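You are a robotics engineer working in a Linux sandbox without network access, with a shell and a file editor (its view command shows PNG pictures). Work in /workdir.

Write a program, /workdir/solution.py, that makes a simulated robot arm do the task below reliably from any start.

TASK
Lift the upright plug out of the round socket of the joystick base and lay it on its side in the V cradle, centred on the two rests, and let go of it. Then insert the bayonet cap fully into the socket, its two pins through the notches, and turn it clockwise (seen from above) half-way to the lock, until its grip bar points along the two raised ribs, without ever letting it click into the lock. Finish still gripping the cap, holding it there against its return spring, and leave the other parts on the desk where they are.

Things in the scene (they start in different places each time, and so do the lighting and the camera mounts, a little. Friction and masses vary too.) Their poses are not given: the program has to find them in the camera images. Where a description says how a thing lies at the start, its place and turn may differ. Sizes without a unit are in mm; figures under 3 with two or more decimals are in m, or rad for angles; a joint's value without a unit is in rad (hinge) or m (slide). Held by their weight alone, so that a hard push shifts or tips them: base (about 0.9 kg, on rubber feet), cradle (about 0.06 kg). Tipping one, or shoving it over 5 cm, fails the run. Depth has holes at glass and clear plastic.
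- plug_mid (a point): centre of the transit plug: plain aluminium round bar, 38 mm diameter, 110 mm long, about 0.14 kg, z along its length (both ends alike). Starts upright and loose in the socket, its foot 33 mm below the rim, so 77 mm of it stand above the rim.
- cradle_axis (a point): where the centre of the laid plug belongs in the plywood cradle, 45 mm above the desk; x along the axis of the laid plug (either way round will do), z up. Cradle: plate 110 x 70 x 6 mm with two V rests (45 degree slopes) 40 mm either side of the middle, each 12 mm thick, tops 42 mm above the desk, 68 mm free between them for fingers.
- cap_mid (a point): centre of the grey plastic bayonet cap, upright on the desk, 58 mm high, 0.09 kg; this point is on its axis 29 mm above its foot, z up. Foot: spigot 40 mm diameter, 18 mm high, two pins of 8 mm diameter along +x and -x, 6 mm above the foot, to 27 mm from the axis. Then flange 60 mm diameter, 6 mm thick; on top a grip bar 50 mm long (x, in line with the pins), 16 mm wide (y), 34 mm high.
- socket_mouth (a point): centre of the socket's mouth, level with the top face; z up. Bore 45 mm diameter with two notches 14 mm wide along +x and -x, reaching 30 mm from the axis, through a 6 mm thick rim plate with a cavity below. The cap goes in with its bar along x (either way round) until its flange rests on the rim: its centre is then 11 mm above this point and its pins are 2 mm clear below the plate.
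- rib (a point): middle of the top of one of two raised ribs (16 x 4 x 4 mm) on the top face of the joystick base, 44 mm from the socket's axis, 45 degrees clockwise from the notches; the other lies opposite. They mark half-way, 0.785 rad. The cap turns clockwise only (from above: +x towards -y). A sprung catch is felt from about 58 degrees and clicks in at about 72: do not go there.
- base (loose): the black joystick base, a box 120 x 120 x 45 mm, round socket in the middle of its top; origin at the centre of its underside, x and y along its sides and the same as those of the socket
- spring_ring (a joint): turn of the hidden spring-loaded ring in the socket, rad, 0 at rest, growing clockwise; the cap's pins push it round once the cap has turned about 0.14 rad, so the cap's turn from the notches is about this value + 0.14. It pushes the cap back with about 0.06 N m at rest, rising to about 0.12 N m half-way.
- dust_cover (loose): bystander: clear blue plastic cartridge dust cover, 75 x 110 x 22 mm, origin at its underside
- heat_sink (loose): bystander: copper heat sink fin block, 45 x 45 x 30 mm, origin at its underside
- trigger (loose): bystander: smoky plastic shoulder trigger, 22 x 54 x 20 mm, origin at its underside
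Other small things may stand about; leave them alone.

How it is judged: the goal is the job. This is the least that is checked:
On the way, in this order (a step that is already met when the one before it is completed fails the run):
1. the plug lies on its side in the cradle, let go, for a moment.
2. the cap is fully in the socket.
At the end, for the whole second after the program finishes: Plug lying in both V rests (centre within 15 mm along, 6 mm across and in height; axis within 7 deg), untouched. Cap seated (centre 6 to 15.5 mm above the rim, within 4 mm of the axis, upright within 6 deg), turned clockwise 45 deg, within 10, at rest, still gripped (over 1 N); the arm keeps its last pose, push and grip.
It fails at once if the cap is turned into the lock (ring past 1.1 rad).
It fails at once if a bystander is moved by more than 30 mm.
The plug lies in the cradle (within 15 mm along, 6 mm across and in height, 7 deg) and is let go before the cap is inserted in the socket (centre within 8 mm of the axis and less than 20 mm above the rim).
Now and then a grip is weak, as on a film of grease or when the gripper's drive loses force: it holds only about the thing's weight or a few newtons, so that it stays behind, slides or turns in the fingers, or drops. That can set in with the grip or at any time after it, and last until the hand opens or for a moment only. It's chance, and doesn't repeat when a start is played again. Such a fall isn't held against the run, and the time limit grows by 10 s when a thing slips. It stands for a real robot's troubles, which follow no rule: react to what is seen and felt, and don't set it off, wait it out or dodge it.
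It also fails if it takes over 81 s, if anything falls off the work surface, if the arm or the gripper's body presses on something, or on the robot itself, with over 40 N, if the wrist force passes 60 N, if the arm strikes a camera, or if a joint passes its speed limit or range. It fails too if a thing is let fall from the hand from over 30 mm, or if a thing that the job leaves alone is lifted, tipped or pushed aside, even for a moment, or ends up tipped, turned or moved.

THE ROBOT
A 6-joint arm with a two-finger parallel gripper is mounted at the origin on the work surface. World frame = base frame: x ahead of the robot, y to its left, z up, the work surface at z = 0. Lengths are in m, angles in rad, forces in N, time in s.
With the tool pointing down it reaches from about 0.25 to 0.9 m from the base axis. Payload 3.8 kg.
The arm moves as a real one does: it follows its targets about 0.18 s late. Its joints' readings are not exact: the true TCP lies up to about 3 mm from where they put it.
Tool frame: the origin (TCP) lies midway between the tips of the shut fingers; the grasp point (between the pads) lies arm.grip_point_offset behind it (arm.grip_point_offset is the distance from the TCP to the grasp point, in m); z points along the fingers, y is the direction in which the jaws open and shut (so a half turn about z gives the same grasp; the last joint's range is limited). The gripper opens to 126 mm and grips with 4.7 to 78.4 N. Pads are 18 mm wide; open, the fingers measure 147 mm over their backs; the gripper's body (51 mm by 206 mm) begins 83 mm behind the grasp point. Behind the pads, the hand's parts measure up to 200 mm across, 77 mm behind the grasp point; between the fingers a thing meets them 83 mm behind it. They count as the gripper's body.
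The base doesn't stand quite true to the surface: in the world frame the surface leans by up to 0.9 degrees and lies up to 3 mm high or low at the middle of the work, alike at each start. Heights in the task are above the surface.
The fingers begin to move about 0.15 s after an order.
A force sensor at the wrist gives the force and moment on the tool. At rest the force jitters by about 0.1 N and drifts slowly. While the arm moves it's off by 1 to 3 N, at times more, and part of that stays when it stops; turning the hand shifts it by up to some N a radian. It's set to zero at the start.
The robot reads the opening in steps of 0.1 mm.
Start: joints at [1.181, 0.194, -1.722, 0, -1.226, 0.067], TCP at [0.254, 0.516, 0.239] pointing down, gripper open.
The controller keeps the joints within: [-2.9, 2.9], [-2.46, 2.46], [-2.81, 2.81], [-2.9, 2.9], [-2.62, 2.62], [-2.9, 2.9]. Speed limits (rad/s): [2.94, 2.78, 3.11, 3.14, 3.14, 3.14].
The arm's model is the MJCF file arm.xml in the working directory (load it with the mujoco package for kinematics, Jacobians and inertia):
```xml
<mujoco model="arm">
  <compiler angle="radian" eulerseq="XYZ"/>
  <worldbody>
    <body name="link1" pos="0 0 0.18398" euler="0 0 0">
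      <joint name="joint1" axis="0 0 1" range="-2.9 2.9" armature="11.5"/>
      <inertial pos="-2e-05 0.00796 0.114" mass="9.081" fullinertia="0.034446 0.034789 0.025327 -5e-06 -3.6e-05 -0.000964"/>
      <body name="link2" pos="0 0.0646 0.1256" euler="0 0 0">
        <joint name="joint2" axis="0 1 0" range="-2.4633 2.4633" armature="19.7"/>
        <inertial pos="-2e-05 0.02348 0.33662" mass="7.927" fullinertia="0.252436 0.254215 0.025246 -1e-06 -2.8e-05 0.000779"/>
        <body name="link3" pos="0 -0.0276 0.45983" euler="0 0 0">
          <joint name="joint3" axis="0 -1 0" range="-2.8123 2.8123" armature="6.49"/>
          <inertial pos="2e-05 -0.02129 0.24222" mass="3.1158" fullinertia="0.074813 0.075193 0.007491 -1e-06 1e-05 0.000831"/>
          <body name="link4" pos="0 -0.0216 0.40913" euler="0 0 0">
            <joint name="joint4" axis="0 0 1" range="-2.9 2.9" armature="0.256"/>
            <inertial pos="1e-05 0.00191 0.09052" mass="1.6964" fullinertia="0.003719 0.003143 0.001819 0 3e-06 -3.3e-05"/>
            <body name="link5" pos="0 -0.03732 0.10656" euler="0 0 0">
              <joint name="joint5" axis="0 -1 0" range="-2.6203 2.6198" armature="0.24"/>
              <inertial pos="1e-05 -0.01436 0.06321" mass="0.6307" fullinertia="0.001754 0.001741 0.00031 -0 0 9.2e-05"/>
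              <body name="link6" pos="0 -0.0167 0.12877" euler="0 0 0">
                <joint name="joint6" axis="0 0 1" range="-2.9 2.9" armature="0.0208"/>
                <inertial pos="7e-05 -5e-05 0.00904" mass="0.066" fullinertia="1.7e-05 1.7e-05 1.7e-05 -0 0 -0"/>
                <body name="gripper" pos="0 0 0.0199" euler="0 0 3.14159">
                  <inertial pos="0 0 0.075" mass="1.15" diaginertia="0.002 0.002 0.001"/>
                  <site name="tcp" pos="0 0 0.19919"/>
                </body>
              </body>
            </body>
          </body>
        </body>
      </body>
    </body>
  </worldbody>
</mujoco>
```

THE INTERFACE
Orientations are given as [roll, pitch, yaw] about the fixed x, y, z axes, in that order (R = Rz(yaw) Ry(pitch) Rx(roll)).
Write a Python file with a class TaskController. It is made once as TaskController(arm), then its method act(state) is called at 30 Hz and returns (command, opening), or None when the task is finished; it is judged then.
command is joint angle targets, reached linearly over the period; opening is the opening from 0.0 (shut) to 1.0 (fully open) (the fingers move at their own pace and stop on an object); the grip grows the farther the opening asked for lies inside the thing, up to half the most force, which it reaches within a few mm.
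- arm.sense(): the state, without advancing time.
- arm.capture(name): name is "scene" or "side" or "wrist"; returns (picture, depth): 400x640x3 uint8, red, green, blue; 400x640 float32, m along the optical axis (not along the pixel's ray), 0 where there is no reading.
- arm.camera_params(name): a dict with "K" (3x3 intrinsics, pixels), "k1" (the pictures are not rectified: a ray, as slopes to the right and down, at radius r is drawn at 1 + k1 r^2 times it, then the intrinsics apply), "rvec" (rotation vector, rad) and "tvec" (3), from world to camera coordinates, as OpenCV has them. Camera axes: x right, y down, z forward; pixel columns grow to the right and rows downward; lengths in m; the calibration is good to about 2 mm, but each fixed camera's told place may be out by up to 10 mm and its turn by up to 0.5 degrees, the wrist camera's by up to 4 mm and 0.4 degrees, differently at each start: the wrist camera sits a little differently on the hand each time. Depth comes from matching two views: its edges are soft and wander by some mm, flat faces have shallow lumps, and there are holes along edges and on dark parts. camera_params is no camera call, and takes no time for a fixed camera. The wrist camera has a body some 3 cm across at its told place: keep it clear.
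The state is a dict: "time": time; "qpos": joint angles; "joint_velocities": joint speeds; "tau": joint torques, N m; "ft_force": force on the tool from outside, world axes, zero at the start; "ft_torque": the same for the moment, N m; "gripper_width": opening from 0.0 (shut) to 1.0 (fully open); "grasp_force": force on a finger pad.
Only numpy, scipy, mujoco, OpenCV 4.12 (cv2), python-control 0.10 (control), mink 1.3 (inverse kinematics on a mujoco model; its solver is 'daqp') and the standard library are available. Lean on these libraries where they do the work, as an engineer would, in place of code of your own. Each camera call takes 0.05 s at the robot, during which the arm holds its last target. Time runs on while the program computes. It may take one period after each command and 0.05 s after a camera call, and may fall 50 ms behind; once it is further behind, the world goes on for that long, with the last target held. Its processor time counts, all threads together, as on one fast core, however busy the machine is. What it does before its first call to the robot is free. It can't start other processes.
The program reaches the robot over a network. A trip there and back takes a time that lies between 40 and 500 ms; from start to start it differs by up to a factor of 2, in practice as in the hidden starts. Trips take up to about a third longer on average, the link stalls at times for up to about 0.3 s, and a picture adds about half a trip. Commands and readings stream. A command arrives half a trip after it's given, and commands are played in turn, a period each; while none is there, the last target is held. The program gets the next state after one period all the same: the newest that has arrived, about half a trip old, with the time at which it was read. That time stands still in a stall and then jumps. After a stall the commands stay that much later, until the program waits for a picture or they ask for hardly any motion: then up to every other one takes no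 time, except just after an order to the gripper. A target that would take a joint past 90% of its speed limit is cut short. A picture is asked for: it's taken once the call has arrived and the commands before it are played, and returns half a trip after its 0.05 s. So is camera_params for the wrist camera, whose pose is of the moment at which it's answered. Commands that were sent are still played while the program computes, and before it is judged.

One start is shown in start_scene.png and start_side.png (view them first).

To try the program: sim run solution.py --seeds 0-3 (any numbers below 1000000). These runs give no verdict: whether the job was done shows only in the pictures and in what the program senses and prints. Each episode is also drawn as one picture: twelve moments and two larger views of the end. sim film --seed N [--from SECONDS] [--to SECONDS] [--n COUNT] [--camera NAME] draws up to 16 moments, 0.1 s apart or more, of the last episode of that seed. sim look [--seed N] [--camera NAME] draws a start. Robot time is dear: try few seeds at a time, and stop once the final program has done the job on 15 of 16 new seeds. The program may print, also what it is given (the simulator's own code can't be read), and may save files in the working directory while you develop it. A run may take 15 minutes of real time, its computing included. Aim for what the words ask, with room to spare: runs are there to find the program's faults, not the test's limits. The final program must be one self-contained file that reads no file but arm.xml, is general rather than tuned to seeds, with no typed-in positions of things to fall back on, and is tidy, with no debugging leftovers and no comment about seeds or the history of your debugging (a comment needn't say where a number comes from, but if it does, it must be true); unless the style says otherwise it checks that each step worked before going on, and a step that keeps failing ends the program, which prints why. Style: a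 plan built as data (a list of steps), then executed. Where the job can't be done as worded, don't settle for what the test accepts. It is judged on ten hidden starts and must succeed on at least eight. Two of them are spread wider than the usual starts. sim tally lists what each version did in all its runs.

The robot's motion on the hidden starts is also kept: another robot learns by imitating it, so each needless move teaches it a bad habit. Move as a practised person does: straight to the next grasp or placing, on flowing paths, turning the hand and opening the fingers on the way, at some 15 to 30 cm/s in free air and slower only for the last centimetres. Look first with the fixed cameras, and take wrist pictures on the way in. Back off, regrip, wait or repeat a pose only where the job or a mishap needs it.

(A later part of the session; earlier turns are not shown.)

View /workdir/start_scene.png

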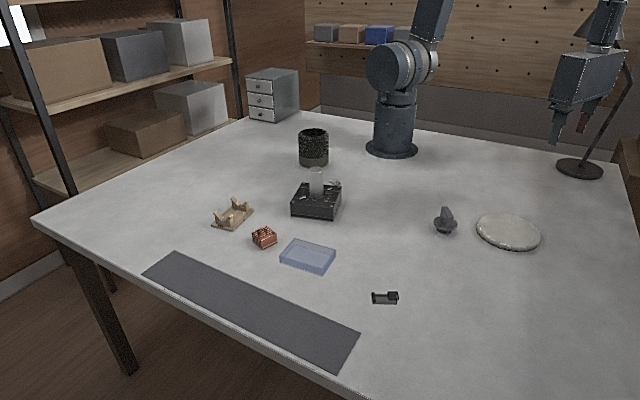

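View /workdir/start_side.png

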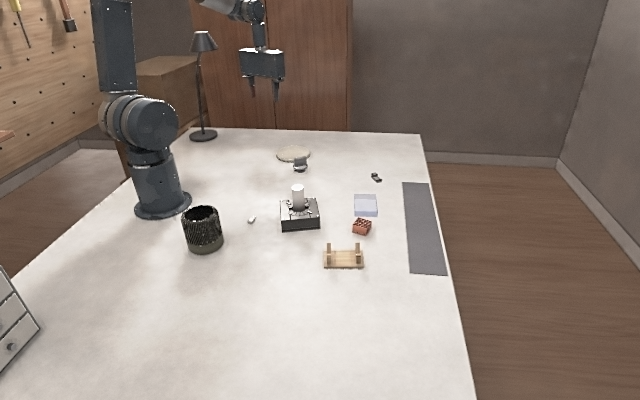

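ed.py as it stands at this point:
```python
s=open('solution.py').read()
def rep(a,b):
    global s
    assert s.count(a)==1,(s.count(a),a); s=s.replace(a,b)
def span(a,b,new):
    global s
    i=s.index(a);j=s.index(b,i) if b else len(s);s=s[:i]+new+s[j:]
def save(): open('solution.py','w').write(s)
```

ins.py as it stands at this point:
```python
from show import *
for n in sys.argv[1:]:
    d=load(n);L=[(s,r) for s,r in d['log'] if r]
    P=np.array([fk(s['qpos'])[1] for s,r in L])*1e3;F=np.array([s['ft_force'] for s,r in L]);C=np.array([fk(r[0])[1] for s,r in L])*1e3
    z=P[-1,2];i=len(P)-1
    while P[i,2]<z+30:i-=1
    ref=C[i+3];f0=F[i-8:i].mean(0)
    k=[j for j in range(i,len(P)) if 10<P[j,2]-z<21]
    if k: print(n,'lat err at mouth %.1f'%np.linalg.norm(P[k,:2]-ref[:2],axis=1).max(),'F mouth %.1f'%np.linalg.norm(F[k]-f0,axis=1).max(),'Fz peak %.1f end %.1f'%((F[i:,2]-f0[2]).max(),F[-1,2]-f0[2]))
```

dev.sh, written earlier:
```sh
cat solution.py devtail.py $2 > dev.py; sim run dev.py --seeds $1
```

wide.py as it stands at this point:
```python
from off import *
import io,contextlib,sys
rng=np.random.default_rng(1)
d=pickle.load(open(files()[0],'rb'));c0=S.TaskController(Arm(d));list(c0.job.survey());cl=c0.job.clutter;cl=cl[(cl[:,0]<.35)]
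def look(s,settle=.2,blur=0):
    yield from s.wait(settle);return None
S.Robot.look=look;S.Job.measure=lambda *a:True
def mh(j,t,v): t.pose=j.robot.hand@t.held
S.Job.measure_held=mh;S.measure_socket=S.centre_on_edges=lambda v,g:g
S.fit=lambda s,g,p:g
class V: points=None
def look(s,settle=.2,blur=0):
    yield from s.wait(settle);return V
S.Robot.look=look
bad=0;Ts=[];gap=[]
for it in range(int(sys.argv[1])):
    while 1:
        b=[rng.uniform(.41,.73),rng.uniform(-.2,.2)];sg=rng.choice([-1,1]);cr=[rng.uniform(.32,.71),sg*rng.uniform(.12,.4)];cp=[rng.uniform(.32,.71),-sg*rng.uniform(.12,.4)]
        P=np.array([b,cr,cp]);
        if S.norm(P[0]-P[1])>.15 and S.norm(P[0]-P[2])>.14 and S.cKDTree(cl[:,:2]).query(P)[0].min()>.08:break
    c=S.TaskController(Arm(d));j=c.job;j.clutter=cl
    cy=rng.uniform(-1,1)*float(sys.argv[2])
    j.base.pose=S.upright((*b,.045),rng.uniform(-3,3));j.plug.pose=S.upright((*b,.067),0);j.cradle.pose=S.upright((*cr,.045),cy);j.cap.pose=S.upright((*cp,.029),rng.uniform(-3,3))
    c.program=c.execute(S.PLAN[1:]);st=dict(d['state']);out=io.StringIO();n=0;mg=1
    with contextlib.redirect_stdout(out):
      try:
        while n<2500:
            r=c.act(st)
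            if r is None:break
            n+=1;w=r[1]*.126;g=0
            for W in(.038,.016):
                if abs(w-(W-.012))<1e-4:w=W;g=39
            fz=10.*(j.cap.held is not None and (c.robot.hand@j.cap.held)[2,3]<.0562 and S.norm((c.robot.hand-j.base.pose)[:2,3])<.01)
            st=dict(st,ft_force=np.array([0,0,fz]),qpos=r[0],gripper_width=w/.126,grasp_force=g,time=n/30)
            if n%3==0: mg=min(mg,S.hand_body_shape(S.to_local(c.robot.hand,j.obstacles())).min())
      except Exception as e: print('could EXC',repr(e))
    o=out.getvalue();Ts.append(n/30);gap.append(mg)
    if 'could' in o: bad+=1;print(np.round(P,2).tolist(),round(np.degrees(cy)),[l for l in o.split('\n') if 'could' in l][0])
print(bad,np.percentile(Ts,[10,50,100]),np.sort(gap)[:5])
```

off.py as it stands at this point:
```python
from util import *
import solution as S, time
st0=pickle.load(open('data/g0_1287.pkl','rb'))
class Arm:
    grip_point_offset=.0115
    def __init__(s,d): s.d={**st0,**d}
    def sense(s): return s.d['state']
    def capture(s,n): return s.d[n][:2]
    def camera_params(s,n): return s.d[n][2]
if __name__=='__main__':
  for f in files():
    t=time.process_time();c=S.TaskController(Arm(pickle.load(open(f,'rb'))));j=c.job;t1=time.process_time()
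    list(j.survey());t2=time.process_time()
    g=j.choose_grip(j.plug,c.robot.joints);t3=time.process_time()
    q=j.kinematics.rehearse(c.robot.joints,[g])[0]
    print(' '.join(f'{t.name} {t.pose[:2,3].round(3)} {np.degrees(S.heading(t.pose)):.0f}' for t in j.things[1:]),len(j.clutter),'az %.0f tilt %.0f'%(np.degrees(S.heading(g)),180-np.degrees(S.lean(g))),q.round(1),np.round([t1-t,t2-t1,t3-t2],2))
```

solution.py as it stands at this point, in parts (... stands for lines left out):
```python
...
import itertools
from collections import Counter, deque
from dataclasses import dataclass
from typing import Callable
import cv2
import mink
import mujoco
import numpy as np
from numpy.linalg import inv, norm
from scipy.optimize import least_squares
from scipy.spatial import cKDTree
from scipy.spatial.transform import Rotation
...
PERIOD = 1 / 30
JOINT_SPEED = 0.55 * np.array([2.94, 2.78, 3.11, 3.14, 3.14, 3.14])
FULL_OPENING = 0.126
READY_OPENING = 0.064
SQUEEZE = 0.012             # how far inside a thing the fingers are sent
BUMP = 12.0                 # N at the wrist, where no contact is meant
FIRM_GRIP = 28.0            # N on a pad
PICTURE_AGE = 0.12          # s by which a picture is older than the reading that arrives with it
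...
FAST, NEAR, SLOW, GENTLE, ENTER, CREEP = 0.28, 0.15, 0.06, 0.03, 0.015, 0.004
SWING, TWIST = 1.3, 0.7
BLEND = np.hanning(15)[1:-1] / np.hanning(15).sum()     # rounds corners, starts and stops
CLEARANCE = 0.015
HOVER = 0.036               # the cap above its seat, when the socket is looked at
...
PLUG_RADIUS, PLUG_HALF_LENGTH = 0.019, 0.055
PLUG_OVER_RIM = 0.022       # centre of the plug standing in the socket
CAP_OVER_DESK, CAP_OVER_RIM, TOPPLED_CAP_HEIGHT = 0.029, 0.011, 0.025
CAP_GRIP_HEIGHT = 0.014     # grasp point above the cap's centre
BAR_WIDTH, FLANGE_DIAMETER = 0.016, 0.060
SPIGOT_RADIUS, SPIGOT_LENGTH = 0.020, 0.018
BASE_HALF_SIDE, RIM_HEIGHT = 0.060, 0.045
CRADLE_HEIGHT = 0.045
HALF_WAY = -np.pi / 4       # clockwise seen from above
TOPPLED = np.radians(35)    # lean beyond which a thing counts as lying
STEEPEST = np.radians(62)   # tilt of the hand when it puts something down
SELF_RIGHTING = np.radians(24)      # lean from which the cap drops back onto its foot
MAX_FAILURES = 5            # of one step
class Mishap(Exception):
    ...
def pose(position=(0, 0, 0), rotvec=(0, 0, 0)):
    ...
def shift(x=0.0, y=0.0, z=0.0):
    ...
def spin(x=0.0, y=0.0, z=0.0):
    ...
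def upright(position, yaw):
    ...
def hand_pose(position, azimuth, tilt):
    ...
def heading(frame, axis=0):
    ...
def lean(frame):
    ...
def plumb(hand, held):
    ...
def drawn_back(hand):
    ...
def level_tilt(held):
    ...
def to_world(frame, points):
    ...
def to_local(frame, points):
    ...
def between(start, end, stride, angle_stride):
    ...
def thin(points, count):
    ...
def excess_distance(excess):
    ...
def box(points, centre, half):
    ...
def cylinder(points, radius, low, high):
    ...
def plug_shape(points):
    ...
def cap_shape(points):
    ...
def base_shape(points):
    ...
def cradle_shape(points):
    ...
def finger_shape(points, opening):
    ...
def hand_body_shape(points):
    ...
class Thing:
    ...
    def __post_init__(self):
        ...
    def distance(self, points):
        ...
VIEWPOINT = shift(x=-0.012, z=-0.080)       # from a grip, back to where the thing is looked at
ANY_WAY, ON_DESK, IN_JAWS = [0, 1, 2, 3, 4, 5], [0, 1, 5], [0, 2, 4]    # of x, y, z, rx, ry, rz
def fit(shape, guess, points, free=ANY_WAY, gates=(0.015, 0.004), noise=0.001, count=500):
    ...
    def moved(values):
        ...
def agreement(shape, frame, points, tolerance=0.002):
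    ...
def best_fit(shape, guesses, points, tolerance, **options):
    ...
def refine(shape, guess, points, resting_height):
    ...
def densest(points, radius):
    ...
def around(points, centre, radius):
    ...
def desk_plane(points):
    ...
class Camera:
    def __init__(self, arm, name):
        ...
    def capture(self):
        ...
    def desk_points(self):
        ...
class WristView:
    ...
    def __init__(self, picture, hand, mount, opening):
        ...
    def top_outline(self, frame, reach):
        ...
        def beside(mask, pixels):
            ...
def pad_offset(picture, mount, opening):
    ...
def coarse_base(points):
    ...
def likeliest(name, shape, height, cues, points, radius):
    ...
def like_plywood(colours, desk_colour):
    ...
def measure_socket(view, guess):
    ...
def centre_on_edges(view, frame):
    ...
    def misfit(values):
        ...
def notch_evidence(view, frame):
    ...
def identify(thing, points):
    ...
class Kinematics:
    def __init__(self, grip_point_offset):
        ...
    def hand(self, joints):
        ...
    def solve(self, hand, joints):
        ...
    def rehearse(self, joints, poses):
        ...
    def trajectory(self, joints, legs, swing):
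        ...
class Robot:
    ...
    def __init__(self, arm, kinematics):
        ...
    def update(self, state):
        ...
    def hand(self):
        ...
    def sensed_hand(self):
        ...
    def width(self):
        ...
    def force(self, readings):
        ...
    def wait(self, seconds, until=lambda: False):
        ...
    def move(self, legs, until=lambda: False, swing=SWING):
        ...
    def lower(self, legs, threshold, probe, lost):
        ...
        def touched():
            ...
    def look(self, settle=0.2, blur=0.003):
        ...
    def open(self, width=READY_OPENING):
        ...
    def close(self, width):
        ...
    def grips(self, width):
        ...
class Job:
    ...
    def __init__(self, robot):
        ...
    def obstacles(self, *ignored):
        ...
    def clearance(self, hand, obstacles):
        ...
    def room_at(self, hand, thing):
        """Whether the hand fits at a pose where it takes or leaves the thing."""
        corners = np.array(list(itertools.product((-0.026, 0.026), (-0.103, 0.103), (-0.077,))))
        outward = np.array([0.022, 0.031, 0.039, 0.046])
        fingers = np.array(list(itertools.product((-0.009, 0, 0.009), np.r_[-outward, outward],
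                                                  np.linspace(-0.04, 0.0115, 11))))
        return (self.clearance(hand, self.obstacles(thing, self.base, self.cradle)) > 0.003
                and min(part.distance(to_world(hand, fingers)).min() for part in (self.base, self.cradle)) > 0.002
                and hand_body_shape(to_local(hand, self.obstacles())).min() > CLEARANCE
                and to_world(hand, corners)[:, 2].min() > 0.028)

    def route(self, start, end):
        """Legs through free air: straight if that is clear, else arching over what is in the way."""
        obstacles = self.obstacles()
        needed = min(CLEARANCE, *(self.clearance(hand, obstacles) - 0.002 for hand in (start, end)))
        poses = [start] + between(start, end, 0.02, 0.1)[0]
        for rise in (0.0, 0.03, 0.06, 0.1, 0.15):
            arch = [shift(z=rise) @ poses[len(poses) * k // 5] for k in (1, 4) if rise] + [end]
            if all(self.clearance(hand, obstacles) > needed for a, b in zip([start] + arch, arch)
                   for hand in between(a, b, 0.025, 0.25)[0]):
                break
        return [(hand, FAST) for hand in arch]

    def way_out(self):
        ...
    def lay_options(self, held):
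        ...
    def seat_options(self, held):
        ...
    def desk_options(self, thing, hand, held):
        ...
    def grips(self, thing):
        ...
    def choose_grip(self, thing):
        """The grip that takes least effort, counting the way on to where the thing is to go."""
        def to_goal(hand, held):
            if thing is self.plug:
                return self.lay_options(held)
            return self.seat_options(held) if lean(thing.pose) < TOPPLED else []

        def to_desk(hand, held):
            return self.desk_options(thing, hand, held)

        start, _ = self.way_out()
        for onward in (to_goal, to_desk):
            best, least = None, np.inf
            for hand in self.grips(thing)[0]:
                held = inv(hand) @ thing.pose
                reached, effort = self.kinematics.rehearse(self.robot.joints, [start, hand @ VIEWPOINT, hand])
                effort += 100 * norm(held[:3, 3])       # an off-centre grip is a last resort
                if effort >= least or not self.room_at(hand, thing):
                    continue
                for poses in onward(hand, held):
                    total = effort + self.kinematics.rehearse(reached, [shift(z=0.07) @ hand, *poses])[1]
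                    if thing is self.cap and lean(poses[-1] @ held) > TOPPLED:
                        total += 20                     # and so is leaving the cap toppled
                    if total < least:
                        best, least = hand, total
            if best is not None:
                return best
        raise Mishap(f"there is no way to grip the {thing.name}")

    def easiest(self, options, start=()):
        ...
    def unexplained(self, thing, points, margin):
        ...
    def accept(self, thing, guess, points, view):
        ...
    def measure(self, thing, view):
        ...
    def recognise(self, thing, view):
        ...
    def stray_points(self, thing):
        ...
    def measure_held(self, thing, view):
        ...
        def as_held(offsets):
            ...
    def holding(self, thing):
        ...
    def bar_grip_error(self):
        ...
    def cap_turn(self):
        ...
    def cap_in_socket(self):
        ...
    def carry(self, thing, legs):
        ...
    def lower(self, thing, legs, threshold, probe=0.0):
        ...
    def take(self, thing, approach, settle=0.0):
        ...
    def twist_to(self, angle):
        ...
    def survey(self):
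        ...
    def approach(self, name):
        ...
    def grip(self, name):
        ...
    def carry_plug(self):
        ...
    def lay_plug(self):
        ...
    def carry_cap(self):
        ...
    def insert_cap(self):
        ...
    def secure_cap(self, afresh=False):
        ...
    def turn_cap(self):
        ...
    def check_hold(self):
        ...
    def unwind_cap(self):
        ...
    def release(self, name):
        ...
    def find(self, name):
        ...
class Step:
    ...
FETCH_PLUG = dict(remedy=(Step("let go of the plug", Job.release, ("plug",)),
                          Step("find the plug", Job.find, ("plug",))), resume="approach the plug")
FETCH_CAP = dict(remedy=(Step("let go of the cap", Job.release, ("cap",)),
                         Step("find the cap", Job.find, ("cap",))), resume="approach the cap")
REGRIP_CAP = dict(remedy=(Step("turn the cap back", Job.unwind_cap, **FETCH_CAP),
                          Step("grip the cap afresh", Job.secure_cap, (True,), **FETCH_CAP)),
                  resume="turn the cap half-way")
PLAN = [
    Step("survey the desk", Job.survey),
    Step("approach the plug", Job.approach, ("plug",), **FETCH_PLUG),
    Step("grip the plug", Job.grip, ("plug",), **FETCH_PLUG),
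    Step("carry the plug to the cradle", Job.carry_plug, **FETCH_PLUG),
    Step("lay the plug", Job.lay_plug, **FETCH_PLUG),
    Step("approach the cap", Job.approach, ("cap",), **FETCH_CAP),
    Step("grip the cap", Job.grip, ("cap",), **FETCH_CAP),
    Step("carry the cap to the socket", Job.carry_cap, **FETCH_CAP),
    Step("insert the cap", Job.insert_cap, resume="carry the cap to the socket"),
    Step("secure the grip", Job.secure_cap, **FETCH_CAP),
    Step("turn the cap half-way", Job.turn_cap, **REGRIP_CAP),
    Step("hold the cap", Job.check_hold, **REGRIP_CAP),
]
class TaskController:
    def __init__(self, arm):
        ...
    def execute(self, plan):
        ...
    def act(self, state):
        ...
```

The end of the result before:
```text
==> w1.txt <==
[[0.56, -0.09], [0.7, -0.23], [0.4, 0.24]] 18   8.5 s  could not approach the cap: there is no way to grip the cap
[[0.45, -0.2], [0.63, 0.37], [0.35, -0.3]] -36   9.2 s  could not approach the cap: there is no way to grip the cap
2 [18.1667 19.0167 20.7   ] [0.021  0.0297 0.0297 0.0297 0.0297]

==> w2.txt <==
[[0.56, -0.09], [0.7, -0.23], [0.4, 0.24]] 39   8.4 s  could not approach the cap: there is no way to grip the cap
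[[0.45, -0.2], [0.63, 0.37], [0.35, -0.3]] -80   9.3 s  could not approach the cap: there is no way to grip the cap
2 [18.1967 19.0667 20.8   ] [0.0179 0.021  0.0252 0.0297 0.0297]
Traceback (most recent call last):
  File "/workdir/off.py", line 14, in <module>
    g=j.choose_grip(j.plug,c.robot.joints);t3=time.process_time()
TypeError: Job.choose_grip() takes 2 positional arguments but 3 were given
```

```bash
cd /workdir; sed -i 's/j.choose_grip(j.plug,c.robot.joints)/j.choose_grip(j.plug)/' off.py; cat > dbg.py <<'E'
s=open('wide.py').read()
s=s.replace("    if 'could' in o: bad+=1;","""    if 'could' in o:
      print(c.robot.joints,cl[:,2].max())
      for h in j.grips(j.cap)[0]:
        q,e=j.kinematics.rehearse(c.robot.joints,[j.way_out()[0],h@S.VIEWPOINT,h]);held=S.inv(h)@j.cap.pose
        print(q,e,j.room_at(h,j.cap),S.hand_body_shape(S.to_local(h,j.obstacles())).min(),[j.kinematics.rehearse(q,[S.shift(z=.07)@h,*p]) for p in j.seat_options(held)])
    if 'could' in o: bad+=1;""")
exec(s)
E
OMP_NUM_THREADS=1 python dbg.py 150 0.7;OMP_NUM_THREADS=1 python off.py | grep -o 'az.*'
```

```text
[-0.4244  0.5455 -1.7306  0.5834 -0.5828  1.9637] 0.108
[ 0.3853  0.098  -2.1247  0.0152 -0.8245  2.8176] inf True 0.062000000000000006 [(array([ 0.3853,  0.098 , -2.1247,  0.0152, -0.8245,  2.8176]), inf), (array([ 0.3853,  0.098 , -2.1247,  0.0152, -0.8245,  2.8176]), inf)]
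[-0.2954  0.3027 -1.9487  0.3544 -0.5083  2.6519] inf True 0.062000000000000006 [(array([-0.2954,  0.3027, -1.9487,  0.3544, -0.5083,  2.6519]), inf), (array([-0.2954,  0.3027, -1.9487,  0.3544, -0.5083,  2.6519]), inf)]
[[0.56, -0.09], [0.7, -0.23], [0.4, 0.24]] 18   8.5 s  could not approach the cap: there is no way to grip the cap
[ 0.3158  1.0535 -0.9537  0.5848 -1.6256  0.8236] 0.108
[-0.635   0.2394 -2.1511 -0.     -0.7511 -1.3785] 3.9837411103457256 False 0.01199999999999999 [(array([-0.3355,  0.2443, -2.0709,  0.    , -0.8264, -0.0432]), np.float64(1.429755777184035)), (array([-0.4796,  0.1705, -2.107 ,  0.    , -0.864 , -2.6687]), inf)]
[-0.635   0.2394 -2.1511 -0.     -0.7511  1.7631] 3.514217768305497 False 0.012000000000000018 [(array([-0.3355,  0.2443, -2.0709,  0.    , -0.8264,  2.7057]), inf), (array([-0.3355,  0.2443, -2.0709,  0.    , -0.8264, -0.0432]), np.float64(2.6798059118421884))]
[[0.45, -0.2], [0.63, 0.37], [0.35, -0.3]] -36   9.2 s  could not approach the cap: there is no way to grip the cap
2 [18.1667 19.0167 20.7   ] [0.021  0.0297 0.0297 0.0297 0.0297]
az -96 tilt 47 [ 0.3  0.6 -1.9 -0.8 -1.2  2.5] [0.02 0.12 0.17]
az -96 tilt 47 [ 0.6  0.7 -1.6 -0.6 -1.4  2.6] [0.02 0.12 0.2 ]
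az -96 tilt 47 [ 0.5  0.6 -1.9 -0.7 -1.3  2.6] [0.02 0.12 0.17]
az -96 tilt 47 [ 0.3  0.5 -2.  -0.8 -1.2  2.6] [0.02 0.12 0.17]
az -96 tilt 47 [ 0.4  0.8 -1.5 -0.7 -1.3  2.4] [0.02 0.12 0.17]
az -96 tilt 47 [ 0.6  0.6 -1.8 -0.6 -1.4  2.6] [0.02 0.12 0.18]
az -96 tilt 55 [ 0.6  0.8 -1.7 -0.7 -1.5  2.6] [0.02 0.13 0.19]
az -96 tilt 47 [ 0.5  0.5 -2.  -0.7 -1.3  2.6] [0.02 0.13 0.17]
az 120 tilt 55 [-0.2  0.7 -1.6  0.7 -1.5 -2.6] [0.02 0.13 0.18]
az -96 tilt 47 [ 0.3  0.4 -2.2 -0.8 -1.1  2.6] [0.02 0.12 0.13]
az -96 tilt 47 [ 0.3  0.5 -2.1 -0.8 -1.1  2.6] [0.02 0.12 0.16]
az -96 tilt 47 [ 0.3  0.6 -1.8 -0.8 -1.2  2.5] [0.02 0.12 0.16]
az -96 tilt 47 [ 0.3  0.6 -1.9 -0.8 -1.2  2.5] [0.02 0.12 0.17]
az -96 tilt 47 [ 0.4  0.7 -1.7 -0.7 -1.3  2.5] [0.02 0.12 0.18]
```

```bash
cd /workdir; python - <<'E'
from ed import *
rep("self.obstacles())).min() > CLEARANCE","self.obstacles())).min() > 0.010")
rep('''    def route(self, start, end):
        """Legs through free air: straight if that is clear, else arching over what is in the way."""
''','''    def passage(self, start, end):
        """Poses from start to end: direct, or by a relaxed wrist if the short turn is beyond the arm."""
        if np.isfinite(self.kinematics.rehearse(self.robot.joints, [start, end])[1]):
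            return [start, end]
        middle = (start + end)[:3, 3] / 2 + (0, 0, 0.03)
        return [start, hand_pose(middle, np.arctan2(middle[1], middle[0]), 0), end]

    def route(self, start, end):
        """Legs through free air."""
        return [leg for a, b in itertools.pairwise(self.passage(start, end)) for leg in self.clear_way(a, b)]

    def clear_way(self, start, end):
        """Straight if that is clear, else arching over what is in the way."""
''')
rep('''        for onward in (to_goal, to_desk):
''','''        for onward, direct in itertools.product((to_goal, to_desk), (True, False)):
''')
rep('''                reached, effort = self.kinematics.rehearse(self.robot.joints, [start, hand @ VIEWPOINT, hand])
''','''                way = [start, hand @ VIEWPOINT] if direct else self.passage(start, hand @ VIEWPOINT)
                reached, effort = self.kinematics.rehearse(self.robot.joints, [*way, hand])
''')
save()
E
OMP_NUM_THREADS=1 python wide.py 150 0.7 > w1.txt & OMP_NUM_THREADS=1 python wide.py 150 1.57 > w2.txt; wait; tail -n 15 w1.txt w2.txt
sh dev.sh 100-107 > out.txt; grep "^seed.*ran\|stopped\|peaks\|could\|weak\|giving\|end turn\|in cradle\|Error" out.txt;python ins.py $(grep -o 'log [0-9]*' out.txt | cut -c5-)
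```

```text
==> w1.txt <==
0 [18.2    19.0333 20.7   ] [0.012  0.021  0.0297 0.0297 0.0297]

==> w2.txt <==
0 [18.2333 19.0667 20.8   ] [0.012  0.0179 0.021  0.0252 0.0297]
seed 100: ran (23.87 s, 0.64 s of it while the program computed)
  peaks (forces smoothed over 0.04 s; joint_speed as a share of its limit): {'wrist_N': 9.62, 'joint_speed': 0.52}
         seen True plug [ 0.497 -0.281  0.048] d [-1.1 -0.4  0.6] r[-0.5  0.   0. ] in cradle [ 0.6  0.4 -0.1]
    end turn -43.8 [ 0.2 -0.  11.4] r[ -0.2  -0.4 136.2] Fz 4.5 log 11312
seed 101: ran (23.27 s, 0.56 s of it while the program computed)
  peaks (forces smoothed over 0.04 s; joint_speed as a share of its limit): {'wrist_N': 9.9, 'joint_speed': 0.45}
         seen True plug [0.394 0.258 0.044] d [-2.6  0.1  0.1] r[-179.6   -0.    -0.3] in cradle [ 0.1 -0.1 -1.6]
    end turn -44.5 [ 0.1 -0.6 11.3] r[  0.3  -0.8 135.5] Fz 7.5 log 11314
seed 102: ran (24.02 s, 0.56 s of it while the program computed)
  peaks (forces smoothed over 0.04 s; joint_speed as a share of its limit): {'wrist_N': 18.21, 'joint_speed': 0.5}
         seen True plug [0.424 0.287 0.038] d [-1.8  0.4  0.4] r[-0.   0.1  0. ] in cradle [ 0.4 -0.4 -0.8]
    end turn -44.1 [ 1.1  0.9 11.4] r[  0.4  -0.6 135.9] Fz 15.5 log 11313
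seed 103: ran (24.36 s, 0.64 s of it while the program computed)
  peaks (forces smoothed over 0.04 s; joint_speed as a share of its limit): {'wrist_N': 12.78, 'joint_speed': 0.45}
         seen True plug [0.521 0.357 0.041] d [-2.1  0.5  0.2] r[-179.7   -0.    -0.2] in cradle [ 0.2 -0.5 -1.1]
    end turn -44.0 [-0.2 -0.1 11.4] r[ -0.6  -0.4 136. ] Fz 6.4 log 11315
seed 104: ran (23.01 s, 0.62 s of it while the program computed)
  peaks (forces smoothed over 0.04 s; joint_speed as a share of its limit): {'wrist_N': 6.73, 'joint_speed': 0.55}
         seen True plug [0.406 0.128 0.045] d [-2.4  0.2  1.6] r[ 0.1  0.4 -0. ] in cradle [-1.6  0.2 -1.4]
    end turn -44.6 [-0.3  0.3 11.1] r[ -0.4   0.3 -44.6] Fz 1.3 log 12985
seed 105: ran (24.89 s, 0.58 s of it while the program computed)
  peaks (forces smoothed over 0.04 s; joint_speed as a share of its limit): {'wrist_N': 16.71, 'joint_speed': 0.55}
         seen True plug [ 0.463 -0.303  0.046] d [-1.   0.5  0.2] r[ 0.   0.3 -0. ] in cradle [ 0.2 -0.5 -0. ]
    end turn -44.8 [ 0.2  0.1 11.4] r[  0.1  -0.4 135.2] Fz 9.8 log 13055
seed 106: ran (23.35 s, 0.44 s of it while the program computed)
  peaks (forces smoothed over 0.04 s; joint_speed as a share of its limit): {'wrist_N': 10.0, 'joint_speed': 0.44}
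         seen True plug [0.524 0.278 0.042] d [-2.2  0.3  0.3] r[-179.7   -0.    -0. ] in cradle [ 0.3 -0.3 -1.2]
    end turn -44.3 [-0.3 -0.5 11.3] r[  0.   -0.  135.7] Fz 4.5 log 13058
seed 107: ran (28.19 s, 0.62 s of it while the program computed)
  peaks (forces smoothed over 0.04 s; joint_speed as a share of its limit): {'wrist_N': 11.66, 'joint_speed': 0.46}
         seen True plug [0.475 0.309 0.04 ] d [-3.1  0.2  0.3] r[0.  0.3 0. ] in cradle [ 0.3 -0.2 -2.1]
     20.8 s  could not insert the cap: the cap did not go fully in
    end turn -44.3 [ 0.   0.5 11.3] r[  0.   -0.2 135.7] Fz 9.1 log 13075
11312 lat err at mouth 0.2 F mouth 1.1 Fz peak 6.9 end 5.1
11314 lat err at mouth 1.8 F mouth 1.2 Fz peak 7.9 end 7.7
11313 lat err at mouth 3.2 F mouth 3.9 Fz peak 16.9 end 16.6
11315 lat err at mouth 1.5 F mouth 1.5 Fz peak 11.1 end 7.2
12985 lat err at mouth 0.6 F mouth 1.1 Fz peak 5.6 end 2.7
13055 lat err at mouth 1.3 F mouth 1.2 Fz peak 16.0 end 10.6
13058 lat err at mouth 2.8 F mouth 0.9 Fz peak 8.4 end 4.9
13075 lat err at mouth 0.4 F mouth 0.9 Fz peak 11.7 end 9.1
```

```bash
cd /workdir; sed -n '/^seed 107: ran/,/end turn/p' out.txt | tail -22; python show.py 13075 18 21 3 | cut -c1-110; for n in 11313 13058; do grep -B12 "log $n" out.txt | grep "edges\|held\|carry"; done; python show.py 11313 18.2 20.4 3| cut -c1-110;echo;  python show.py 13058 17.6 19.8 3| cut -c1-110
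```

```text
     10.6 s  done: lay the plug
         seen True cap [ 0.407 -0.345  0.031] d [-0.1 -3.7  2.2] r[-0.5  1.   5.4] 
     14.2 s  done: approach the cap
     16.0 s  done: grip the cap
         held cap d [ 0.8  0.  -1.3] r[ 0.  -0.4  0. ]
         socket d [3.2 1.2 0.4] r[ 0.3 -0.4 -0.1] yaw 11 notch 1.4 -1.0
         edges d [0.7 1.1 0. ] r[0.  0.  0.9] vs before [3.9 2.4 0.4] r[ 0.3 -0.4  0.9]
     19.0 s  done: carry the cap to the socket
         held cap d [ 0.2  0.  -0.1] r[0.  0.1 0. ]
     20.8 s  could not insert the cap: the cap did not go fully in
         held cap d [-0.2  0.   0.1] r[ 0.  -0.1  0. ]
         socket d [-0.7 -0.6  0.8] r[-0.1 -0.2  0.5] yaw 12 notch 2.7 -1.0
         edges d [ 0.9  0.7 -0. ] r[-0.  -0.  -0.5] vs before [0.2 0.1 0.8] r[-0.1 -0.2 -0. ]
     22.0 s  done: carry the cap to the socket
     24.7 s  done: insert the cap
     24.7 s  done: secure the grip
         held cap d [ 0.2  0.  -0. ] r[ 0.  -0.1  0. ]
         edges d [ 1.7 -1.8  0. ] r[ 0.  -0.  -0.2] vs before [ 0.3 -0.2 -0.7] r[-0.2 -0.1 -0.4]
     26.6 s  done: turn the cap half-way
     26.8 s  done: hold the cap
    the job is done
    end turn -44.3 [ 0.   0.5 11.3] r[  0.   -0.2 135.7] Fz 9.1 log 13075
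18.07 [541.8  72.1  90.7] [514.2 -23.5  95.7] o 4.0 w 15.7 g 39.1 [-2.9  2.9 -0.6] [-0.02 -0.07 -0.08]
18.18 [549.3  96.   90.8] [522.9   3.2  95.8] o 4.0 w 15.7 g 39.1 [-4.1  0.5 -2.5] [-0.01 -0.07 -0.08]
18.27 [553.8 110.9  90.8] [531.6  29.8  96.1] o 4.0 w 15.7 g 39.1 [-2.8  1.4 -2.1] [-0.   -0.05 -0.09]
18.38 [555.2 115.7  90.8] [540.2  56.3  96.3] o 4.0 w 15.7 g 39.1 [-2.6  1.  -1.4] [ 0.02 -0.04 -0.07]
18.48 [555.3 116.1  90.8] [548.1  80.7  96.6] o 4.0 w 15.7 g 39.1 [-0.7  1.7 -2.5] [ 0.08 -0.08 -0.07]
18.57 [555.3 116.1  90.8] [553.7  99.   96.6] o 4.0 w 15.7 g 39.1 [-0.   0.2 -2.3] [ 0.11 -0.08 -0.09]
18.67 [555.3 116.1  90.8] [556.2 108.4  96.4] o 4.0 w 15.7 g 39.1 [-2.6  1.  -0.8] [ 0.07 -0.05 -0.06]
18.77 [555.3 116.1  90.8] [556.3 112.7  94.8] o 4.0 w 15.7 g 39.1 [-1.8  0.1 -0.7] [ 0.02 -0.02 -0.04]
19.18 [555.7 116.4  90.5] [555.4 115.5  91.1] o 4.0 w 15.7 g 39.1 [-1.8 -0.6 -0.9] [ 0.02 -0.02 -0.04]
19.27 [557.1 117.4  89.1] [555.3 115.8  91. ] o 4.0 w 15.7 g 39.1 [-1.3 -0.6 -0.5] [ 0.   -0.02 -0.04]
19.38 [558.6 118.6  86.6] [555.3 116.   90.9] o 4.0 w 15.7 g 39.1 [-1.4 -0.5 -0.5] [ 0.01 -0.02 -0.04]
19.48 [559.3 119.2  83.5] [555.6 116.3  90.6] o 4.0 w 15.7 g 39.1 [-1.4 -0.6 -0.5] [-0.   -0.02 -0.04]
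19.57 [559.4 119.2  80.7] [556.2 116.9  89.7] o 4.0 w 15.7 g 39.1 [-2.3 -0.3 -0.2] [ 0.01 -0.05 -0.06]
19.68 [559.4 119.2  78.3] [556.6 117.7  87.5] o 4.0 w 15.7 g 39.1 [-2.4 -0.3 -0.6] [ 0.01 -0.05 -0.06]
19.77 [559.4 119.2  76.5] [557.2 118.4  84.5] o 4.0 w 15.7 g 39.1 [-1.6 -0.5 -0.6] [-0.   -0.05 -0.07]
19.88 [559.4 119.2  75. ] [558.4 118.9  81.8] o 4.0 w 15.7 g 39.1 [-1.7 -0.2 -1.3] [ 0.01 -0.04 -0.06]
19.98 [559.4 119.2  73.5] [559.6 119.3  79.9] o 4.0 w 15.7 g 39.1 [-1.8 -0.5 -0.7] [-0.01 -0.03 -0.09]
20.07 [559.4 119.2  71.9] [560.5 119.6  78.4] o 4.0 w 15.7 g 39.1 [-2.5 -0.4 -0.6] [-0.01 -0.03 -0.07]
20.18 [559.4 119.2  70. ] [561.3 119.8  77.1] o 4.0 w 15.7 g 39.1 [-1.8 -0.5 -0.4] [-0.02 -0.02 -0.06]
20.27 [559.4 119.2  67.5] [561.9 120.   75.9] o 4.0 w 15.7 g 39.1 [-2.  -0.1 -0.2] [-0.01 -0.01 -0.06]
20.38 [559.4 119.2  77.1] [561.7 119.9  74.1] o 4.0 w 15.7 g 39.1 [-1.7 -0.9  5.1] [-0.04 -0.09 -0.06]
20.48 [559.4 119.2  77.1] [561.3 119.5  72.2] o 4.0 w 15.7 g 39.1 [-3.2 -0.6 -0.8] [-0.16  0.16 -0.07]
20.57 [559.4 119.2  77.2] [560.2 119.2  69.2] o 4.0 w 15.7 g 39.1 [-2.6 -0.3 -1.7] [-0.03 -0.01 -0.08]
20.92 [559.5 119.2  78.7] [557.5 118.4  73.1] o 4.0 w 15.7 g 39.1 [-1.9  0.1 -0.2] [-0.   -0.04 -0.06]
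         held cap d [ 1.5  0.  -0.3] r[ 0.  -0.3  0. ]
         edges d [ 0.8 -0.6  0. ] r[-0.   0.   0.7] vs before [ 1.9  7.3 -1. ] r[-0.3 -0.5  2.1]
     18.4 s  done: carry the cap to the socket
         held cap d [-0.1  0.   0.1] r[ 0.  -0.3  0. ]
         edges d [ 1.3 -1.4  0. ] r[-0.  -0.  -0.4] vs before [-0.5 -0.7  0.3] r[-0.  -0.  -0.3]
         held cap d [ 0.6  0.  -0.2] r[ 0.  -0.2  0. ]
         edges d [1.1 0.5 0. ] r[ 0.  0. -0.] vs before [ 0.6 -1.1  1.1] r[ 0.2 -0.2  0.6]
     17.7 s  done: carry the cap to the socket
         held cap d [-0.3  0.   0.1] r[0.  0.4 0. ]
         edges d [-0.4 -1.6  0. ] r[ 0. -0.  0.] vs before [0.9 0.1 0.5] r[-0.1 -0.2 -0.3]
18.50 [435.8  78.3  89.9] [435.1  77.4  90.1] o 4.0 w 15.8 g 38.6 [ 0.8  0.6 -0.5] [-0.   -0.02  0.  ]
18.60 [436.7  79.5  88.8] [435.1  77.6  90.1] o 4.0 w 15.8 g 38.6 [ 0.5  0.4 -0.4] [-0.01 -0.01  0.  ]
18.70 [438.3  81.9  86.5] [435.1  77.8  90.1] o 4.0 w 15.8 g 38.6 [ 0.1  0.6 -0.3] [-0.01 -0.02  0.  ]
18.80 [439.8  84.   83.4] [435.6  78.2  89.9] o 4.0 w 15.8 g 38.6 [ 0.7  0.6 -0.4] [-0.01 -0.03  0.  ]
18.89 [440.3  84.7  80.3] [436.4  79.1  89.3] o 4.0 w 15.8 g 38.6 [ 0.5  0.4 -0.8] [-0.02  0.    0.01]
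18.99 [440.3  84.8  77.4] [437.8  80.9  87.5] o 4.0 w 15.8 g 38.6 [ 0.2  0.2 -0.7] [-0.01 -0.    0.01]
19.10 [440.3  84.8  75.1] [439.3  83.1  84.5] o 4.0 w 15.8 g 38.6 [ 1.1  0.7 -0.9] [ 0.   -0.02  0.  ]
19.20 [440.3  84.8  73.3] [440.   84.3  81.4] o 4.0 w 15.8 g 38.6 [ 1.2 -0.  -1.4] [0.   0.01 0.  ]
19.30 [440.3  84.8  71.8] [440.8  84.8  78.9] o 4.0 w 15.8 g 38.6 [ 0.5  0.4 -1. ] [ 0.   -0.01 -0.  ]
19.39 [440.3  84.8  70.3] [441.7  85.1  77.1] o 4.0 w 15.8 g 38.6 [ 0.3  0.3 -1.1] [-0.01  0.    0.01]
19.50 [440.3  84.8  68.7] [442.6  85.4  75.5] o 4.0 w 15.8 g 38.6 [ 0.9  0.9 -0.7] [-0.   -0.01  0.01]
19.59 [440.3  84.8  66.8] [443.2  85.6  74.4] o 4.0 w 15.8 g 38.6 [ 1.   0.7 -1. ] [-0. -0. -0.]
19.70 [440.4  84.8  64.2] [442.9  85.5  72.5] o 4.0 w 15.8 g 38.6 [ 0.5  0.8 -0.6] [ 0.   -0.01  0.  ]
19.80 [440.4  84.8  61.3] [441.8  85.1  70.2] o 4.0 w 15.8 g 38.6 [-0.6  0.2 -1.7] [-0.03  0.06 -0.  ]
19.89 [440.4  84.8  58.3] [441.   84.9  68.1] o 4.0 w 15.8 g 38.6 [ 1.5  0.6 -0.4] [-0.   -0.01  0.  ]
20.00 [440.3  84.8  55.6] [440.7  84.8  65.3] o 4.0 w 15.8 g 38.6 [ 1.1  0.6 -0.8] [ 0.01 -0.01 -0.  ]
20.10 [440.3  84.8  53.9] [440.6  84.8  62.5] o 4.0 w 15.8 g 38.6 [ 1.1  0.4 -0.6] [-0.   -0.    0.01]
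20.20 [440.3  84.8  53.4] [440.5  84.8  59.5] o 4.0 w 15.8 g 38.6 [ 0.8  0.5 -1.1] [ 0.   -0.01  0.  ]
20.29 [440.3  84.8  53.3] [440.3  84.7  56.9] o 4.0 w 15.8 g 38.6 [ 0.5  0.6 -0.9] [-0.   -0.01 -0.  ]

17.86 [662.4  48.9  92.2] [662.1  48.7  92.9] o 4.0 w 15.7 g 39.1 [ 3.6 -1.9 -0.2] [-0.04 -0.05  0.06]
17.96 [662.8  48.5  90.2] [662.1  49.   92.8] o 4.0 w 15.7 g 39.1 [ 3.5 -2.  -0.2] [-0.04 -0.04  0.06]
18.05 [663.2  48.1  87.2] [662.1  49.1  92.6] o 4.0 w 15.7 g 39.1 [ 3.3 -1.9 -0.1] [-0.04 -0.04  0.05]
18.16 [663.3  48.   84. ] [662.   49.1  92. ] o 4.0 w 15.7 g 39.1 [ 3.1 -1.9 -0.2] [-0.04 -0.04  0.06]
18.26 [663.3  48.   81.3] [661.4  49.1  90.3] o 4.0 w 15.7 g 39.1 [ 3.3 -1.5 -0.2] [-0.03 -0.05  0.05]
18.36 [663.3  48.   79.1] [661.2  49.   87.8] o 4.0 w 15.7 g 39.1 [ 3.  -1.6 -1.3] [-0.04 -0.03  0.05]
18.46 [663.3  48.   77.4] [662.8  49.2  85.2] o 4.0 w 15.7 g 39.1 [ 4.  -1.  -1.3] [-0.03 -0.05  0.05]
18.56 [663.3  48.   75.9] [664.   49.4  83. ] o 4.0 w 15.7 g 39.1 [ 3.3 -1.9 -0.4] [-0.04 -0.06  0.05]
18.66 [663.3  48.   74.4] [665.   49.6  81.3] o 4.0 w 15.7 g 39.1 [ 3.2 -2.8 -1. ] [-0.04 -0.05  0.06]
18.75 [663.3  48.   72.8] [665.7  49.6  80. ] o 4.0 w 15.7 g 39.1 [ 3.9 -1.6  0.1] [-0.04 -0.08  0.07]
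18.86 [663.4  48.   70.7] [664.9  49.5  77.7] o 4.0 w 15.7 g 39.1 [ 2.9 -1.5  0.2] [-0.04 -0.04  0.06]
18.96 [663.4  48.   67.9] [663.9  49.4  75.4] o 4.0 w 15.7 g 39.1 [ 2.7 -1.1 -0.5] [ 0.06 -0.01  0.05]
19.06 [663.4  48.   65. ] [663.7  48.9  73.5] o 4.0 w 15.7 g 39.1 [ 3.2 -2.2  0.1] [-0.04 -0.04  0.07]
19.10 [663.4  48.   62. ] [663.7  48.9  72.6] o 4.0 w 15.7 g 39.1 [ 3.7 -2.1 -0.1] [-0.04 -0.04  0.06]
19.10 [663.4  48.   59.6] [663.7  48.9  72.6] o 4.0 w 15.7 g 39.1 [ 3.7 -2.1 -0.1] [-0.04 -0.04  0.06]
19.35 [663.3  48.   58.2] [663.2  48.9  66.8] o 4.0 w 15.7 g 39.1 [ 3.3 -1.5 -1.1] [-0.04 -0.05  0.05]
19.46 [663.3  48.   57.9] [663.3  48.9  65.9] o 4.0 w 15.7 g 39.1 [ 3.4 -1.2 -0.5] [-0.03 -0.04  0.05]
19.56 [663.3  48.   57.9] [663.7  48.9  64.5] o 4.0 w 15.7 g 39.1 [ 3.  -2.  -0.8] [-0.03 -0.04  0.06]
19.66 [663.3  48.   57.9] [663.5  48.4  62. ] o 4.0 w 15.7 g 39.1 [ 3.7 -1.9 -1.5] [-0.04 -0.06  0.06]
19.76 [663.3  48.   57.9] [663.3  47.8  59.7] o 4.0 w 15.7 g 39.1 [ 3.3 -3.7 -0. ] [-0.27 -0.11  0.06]
```

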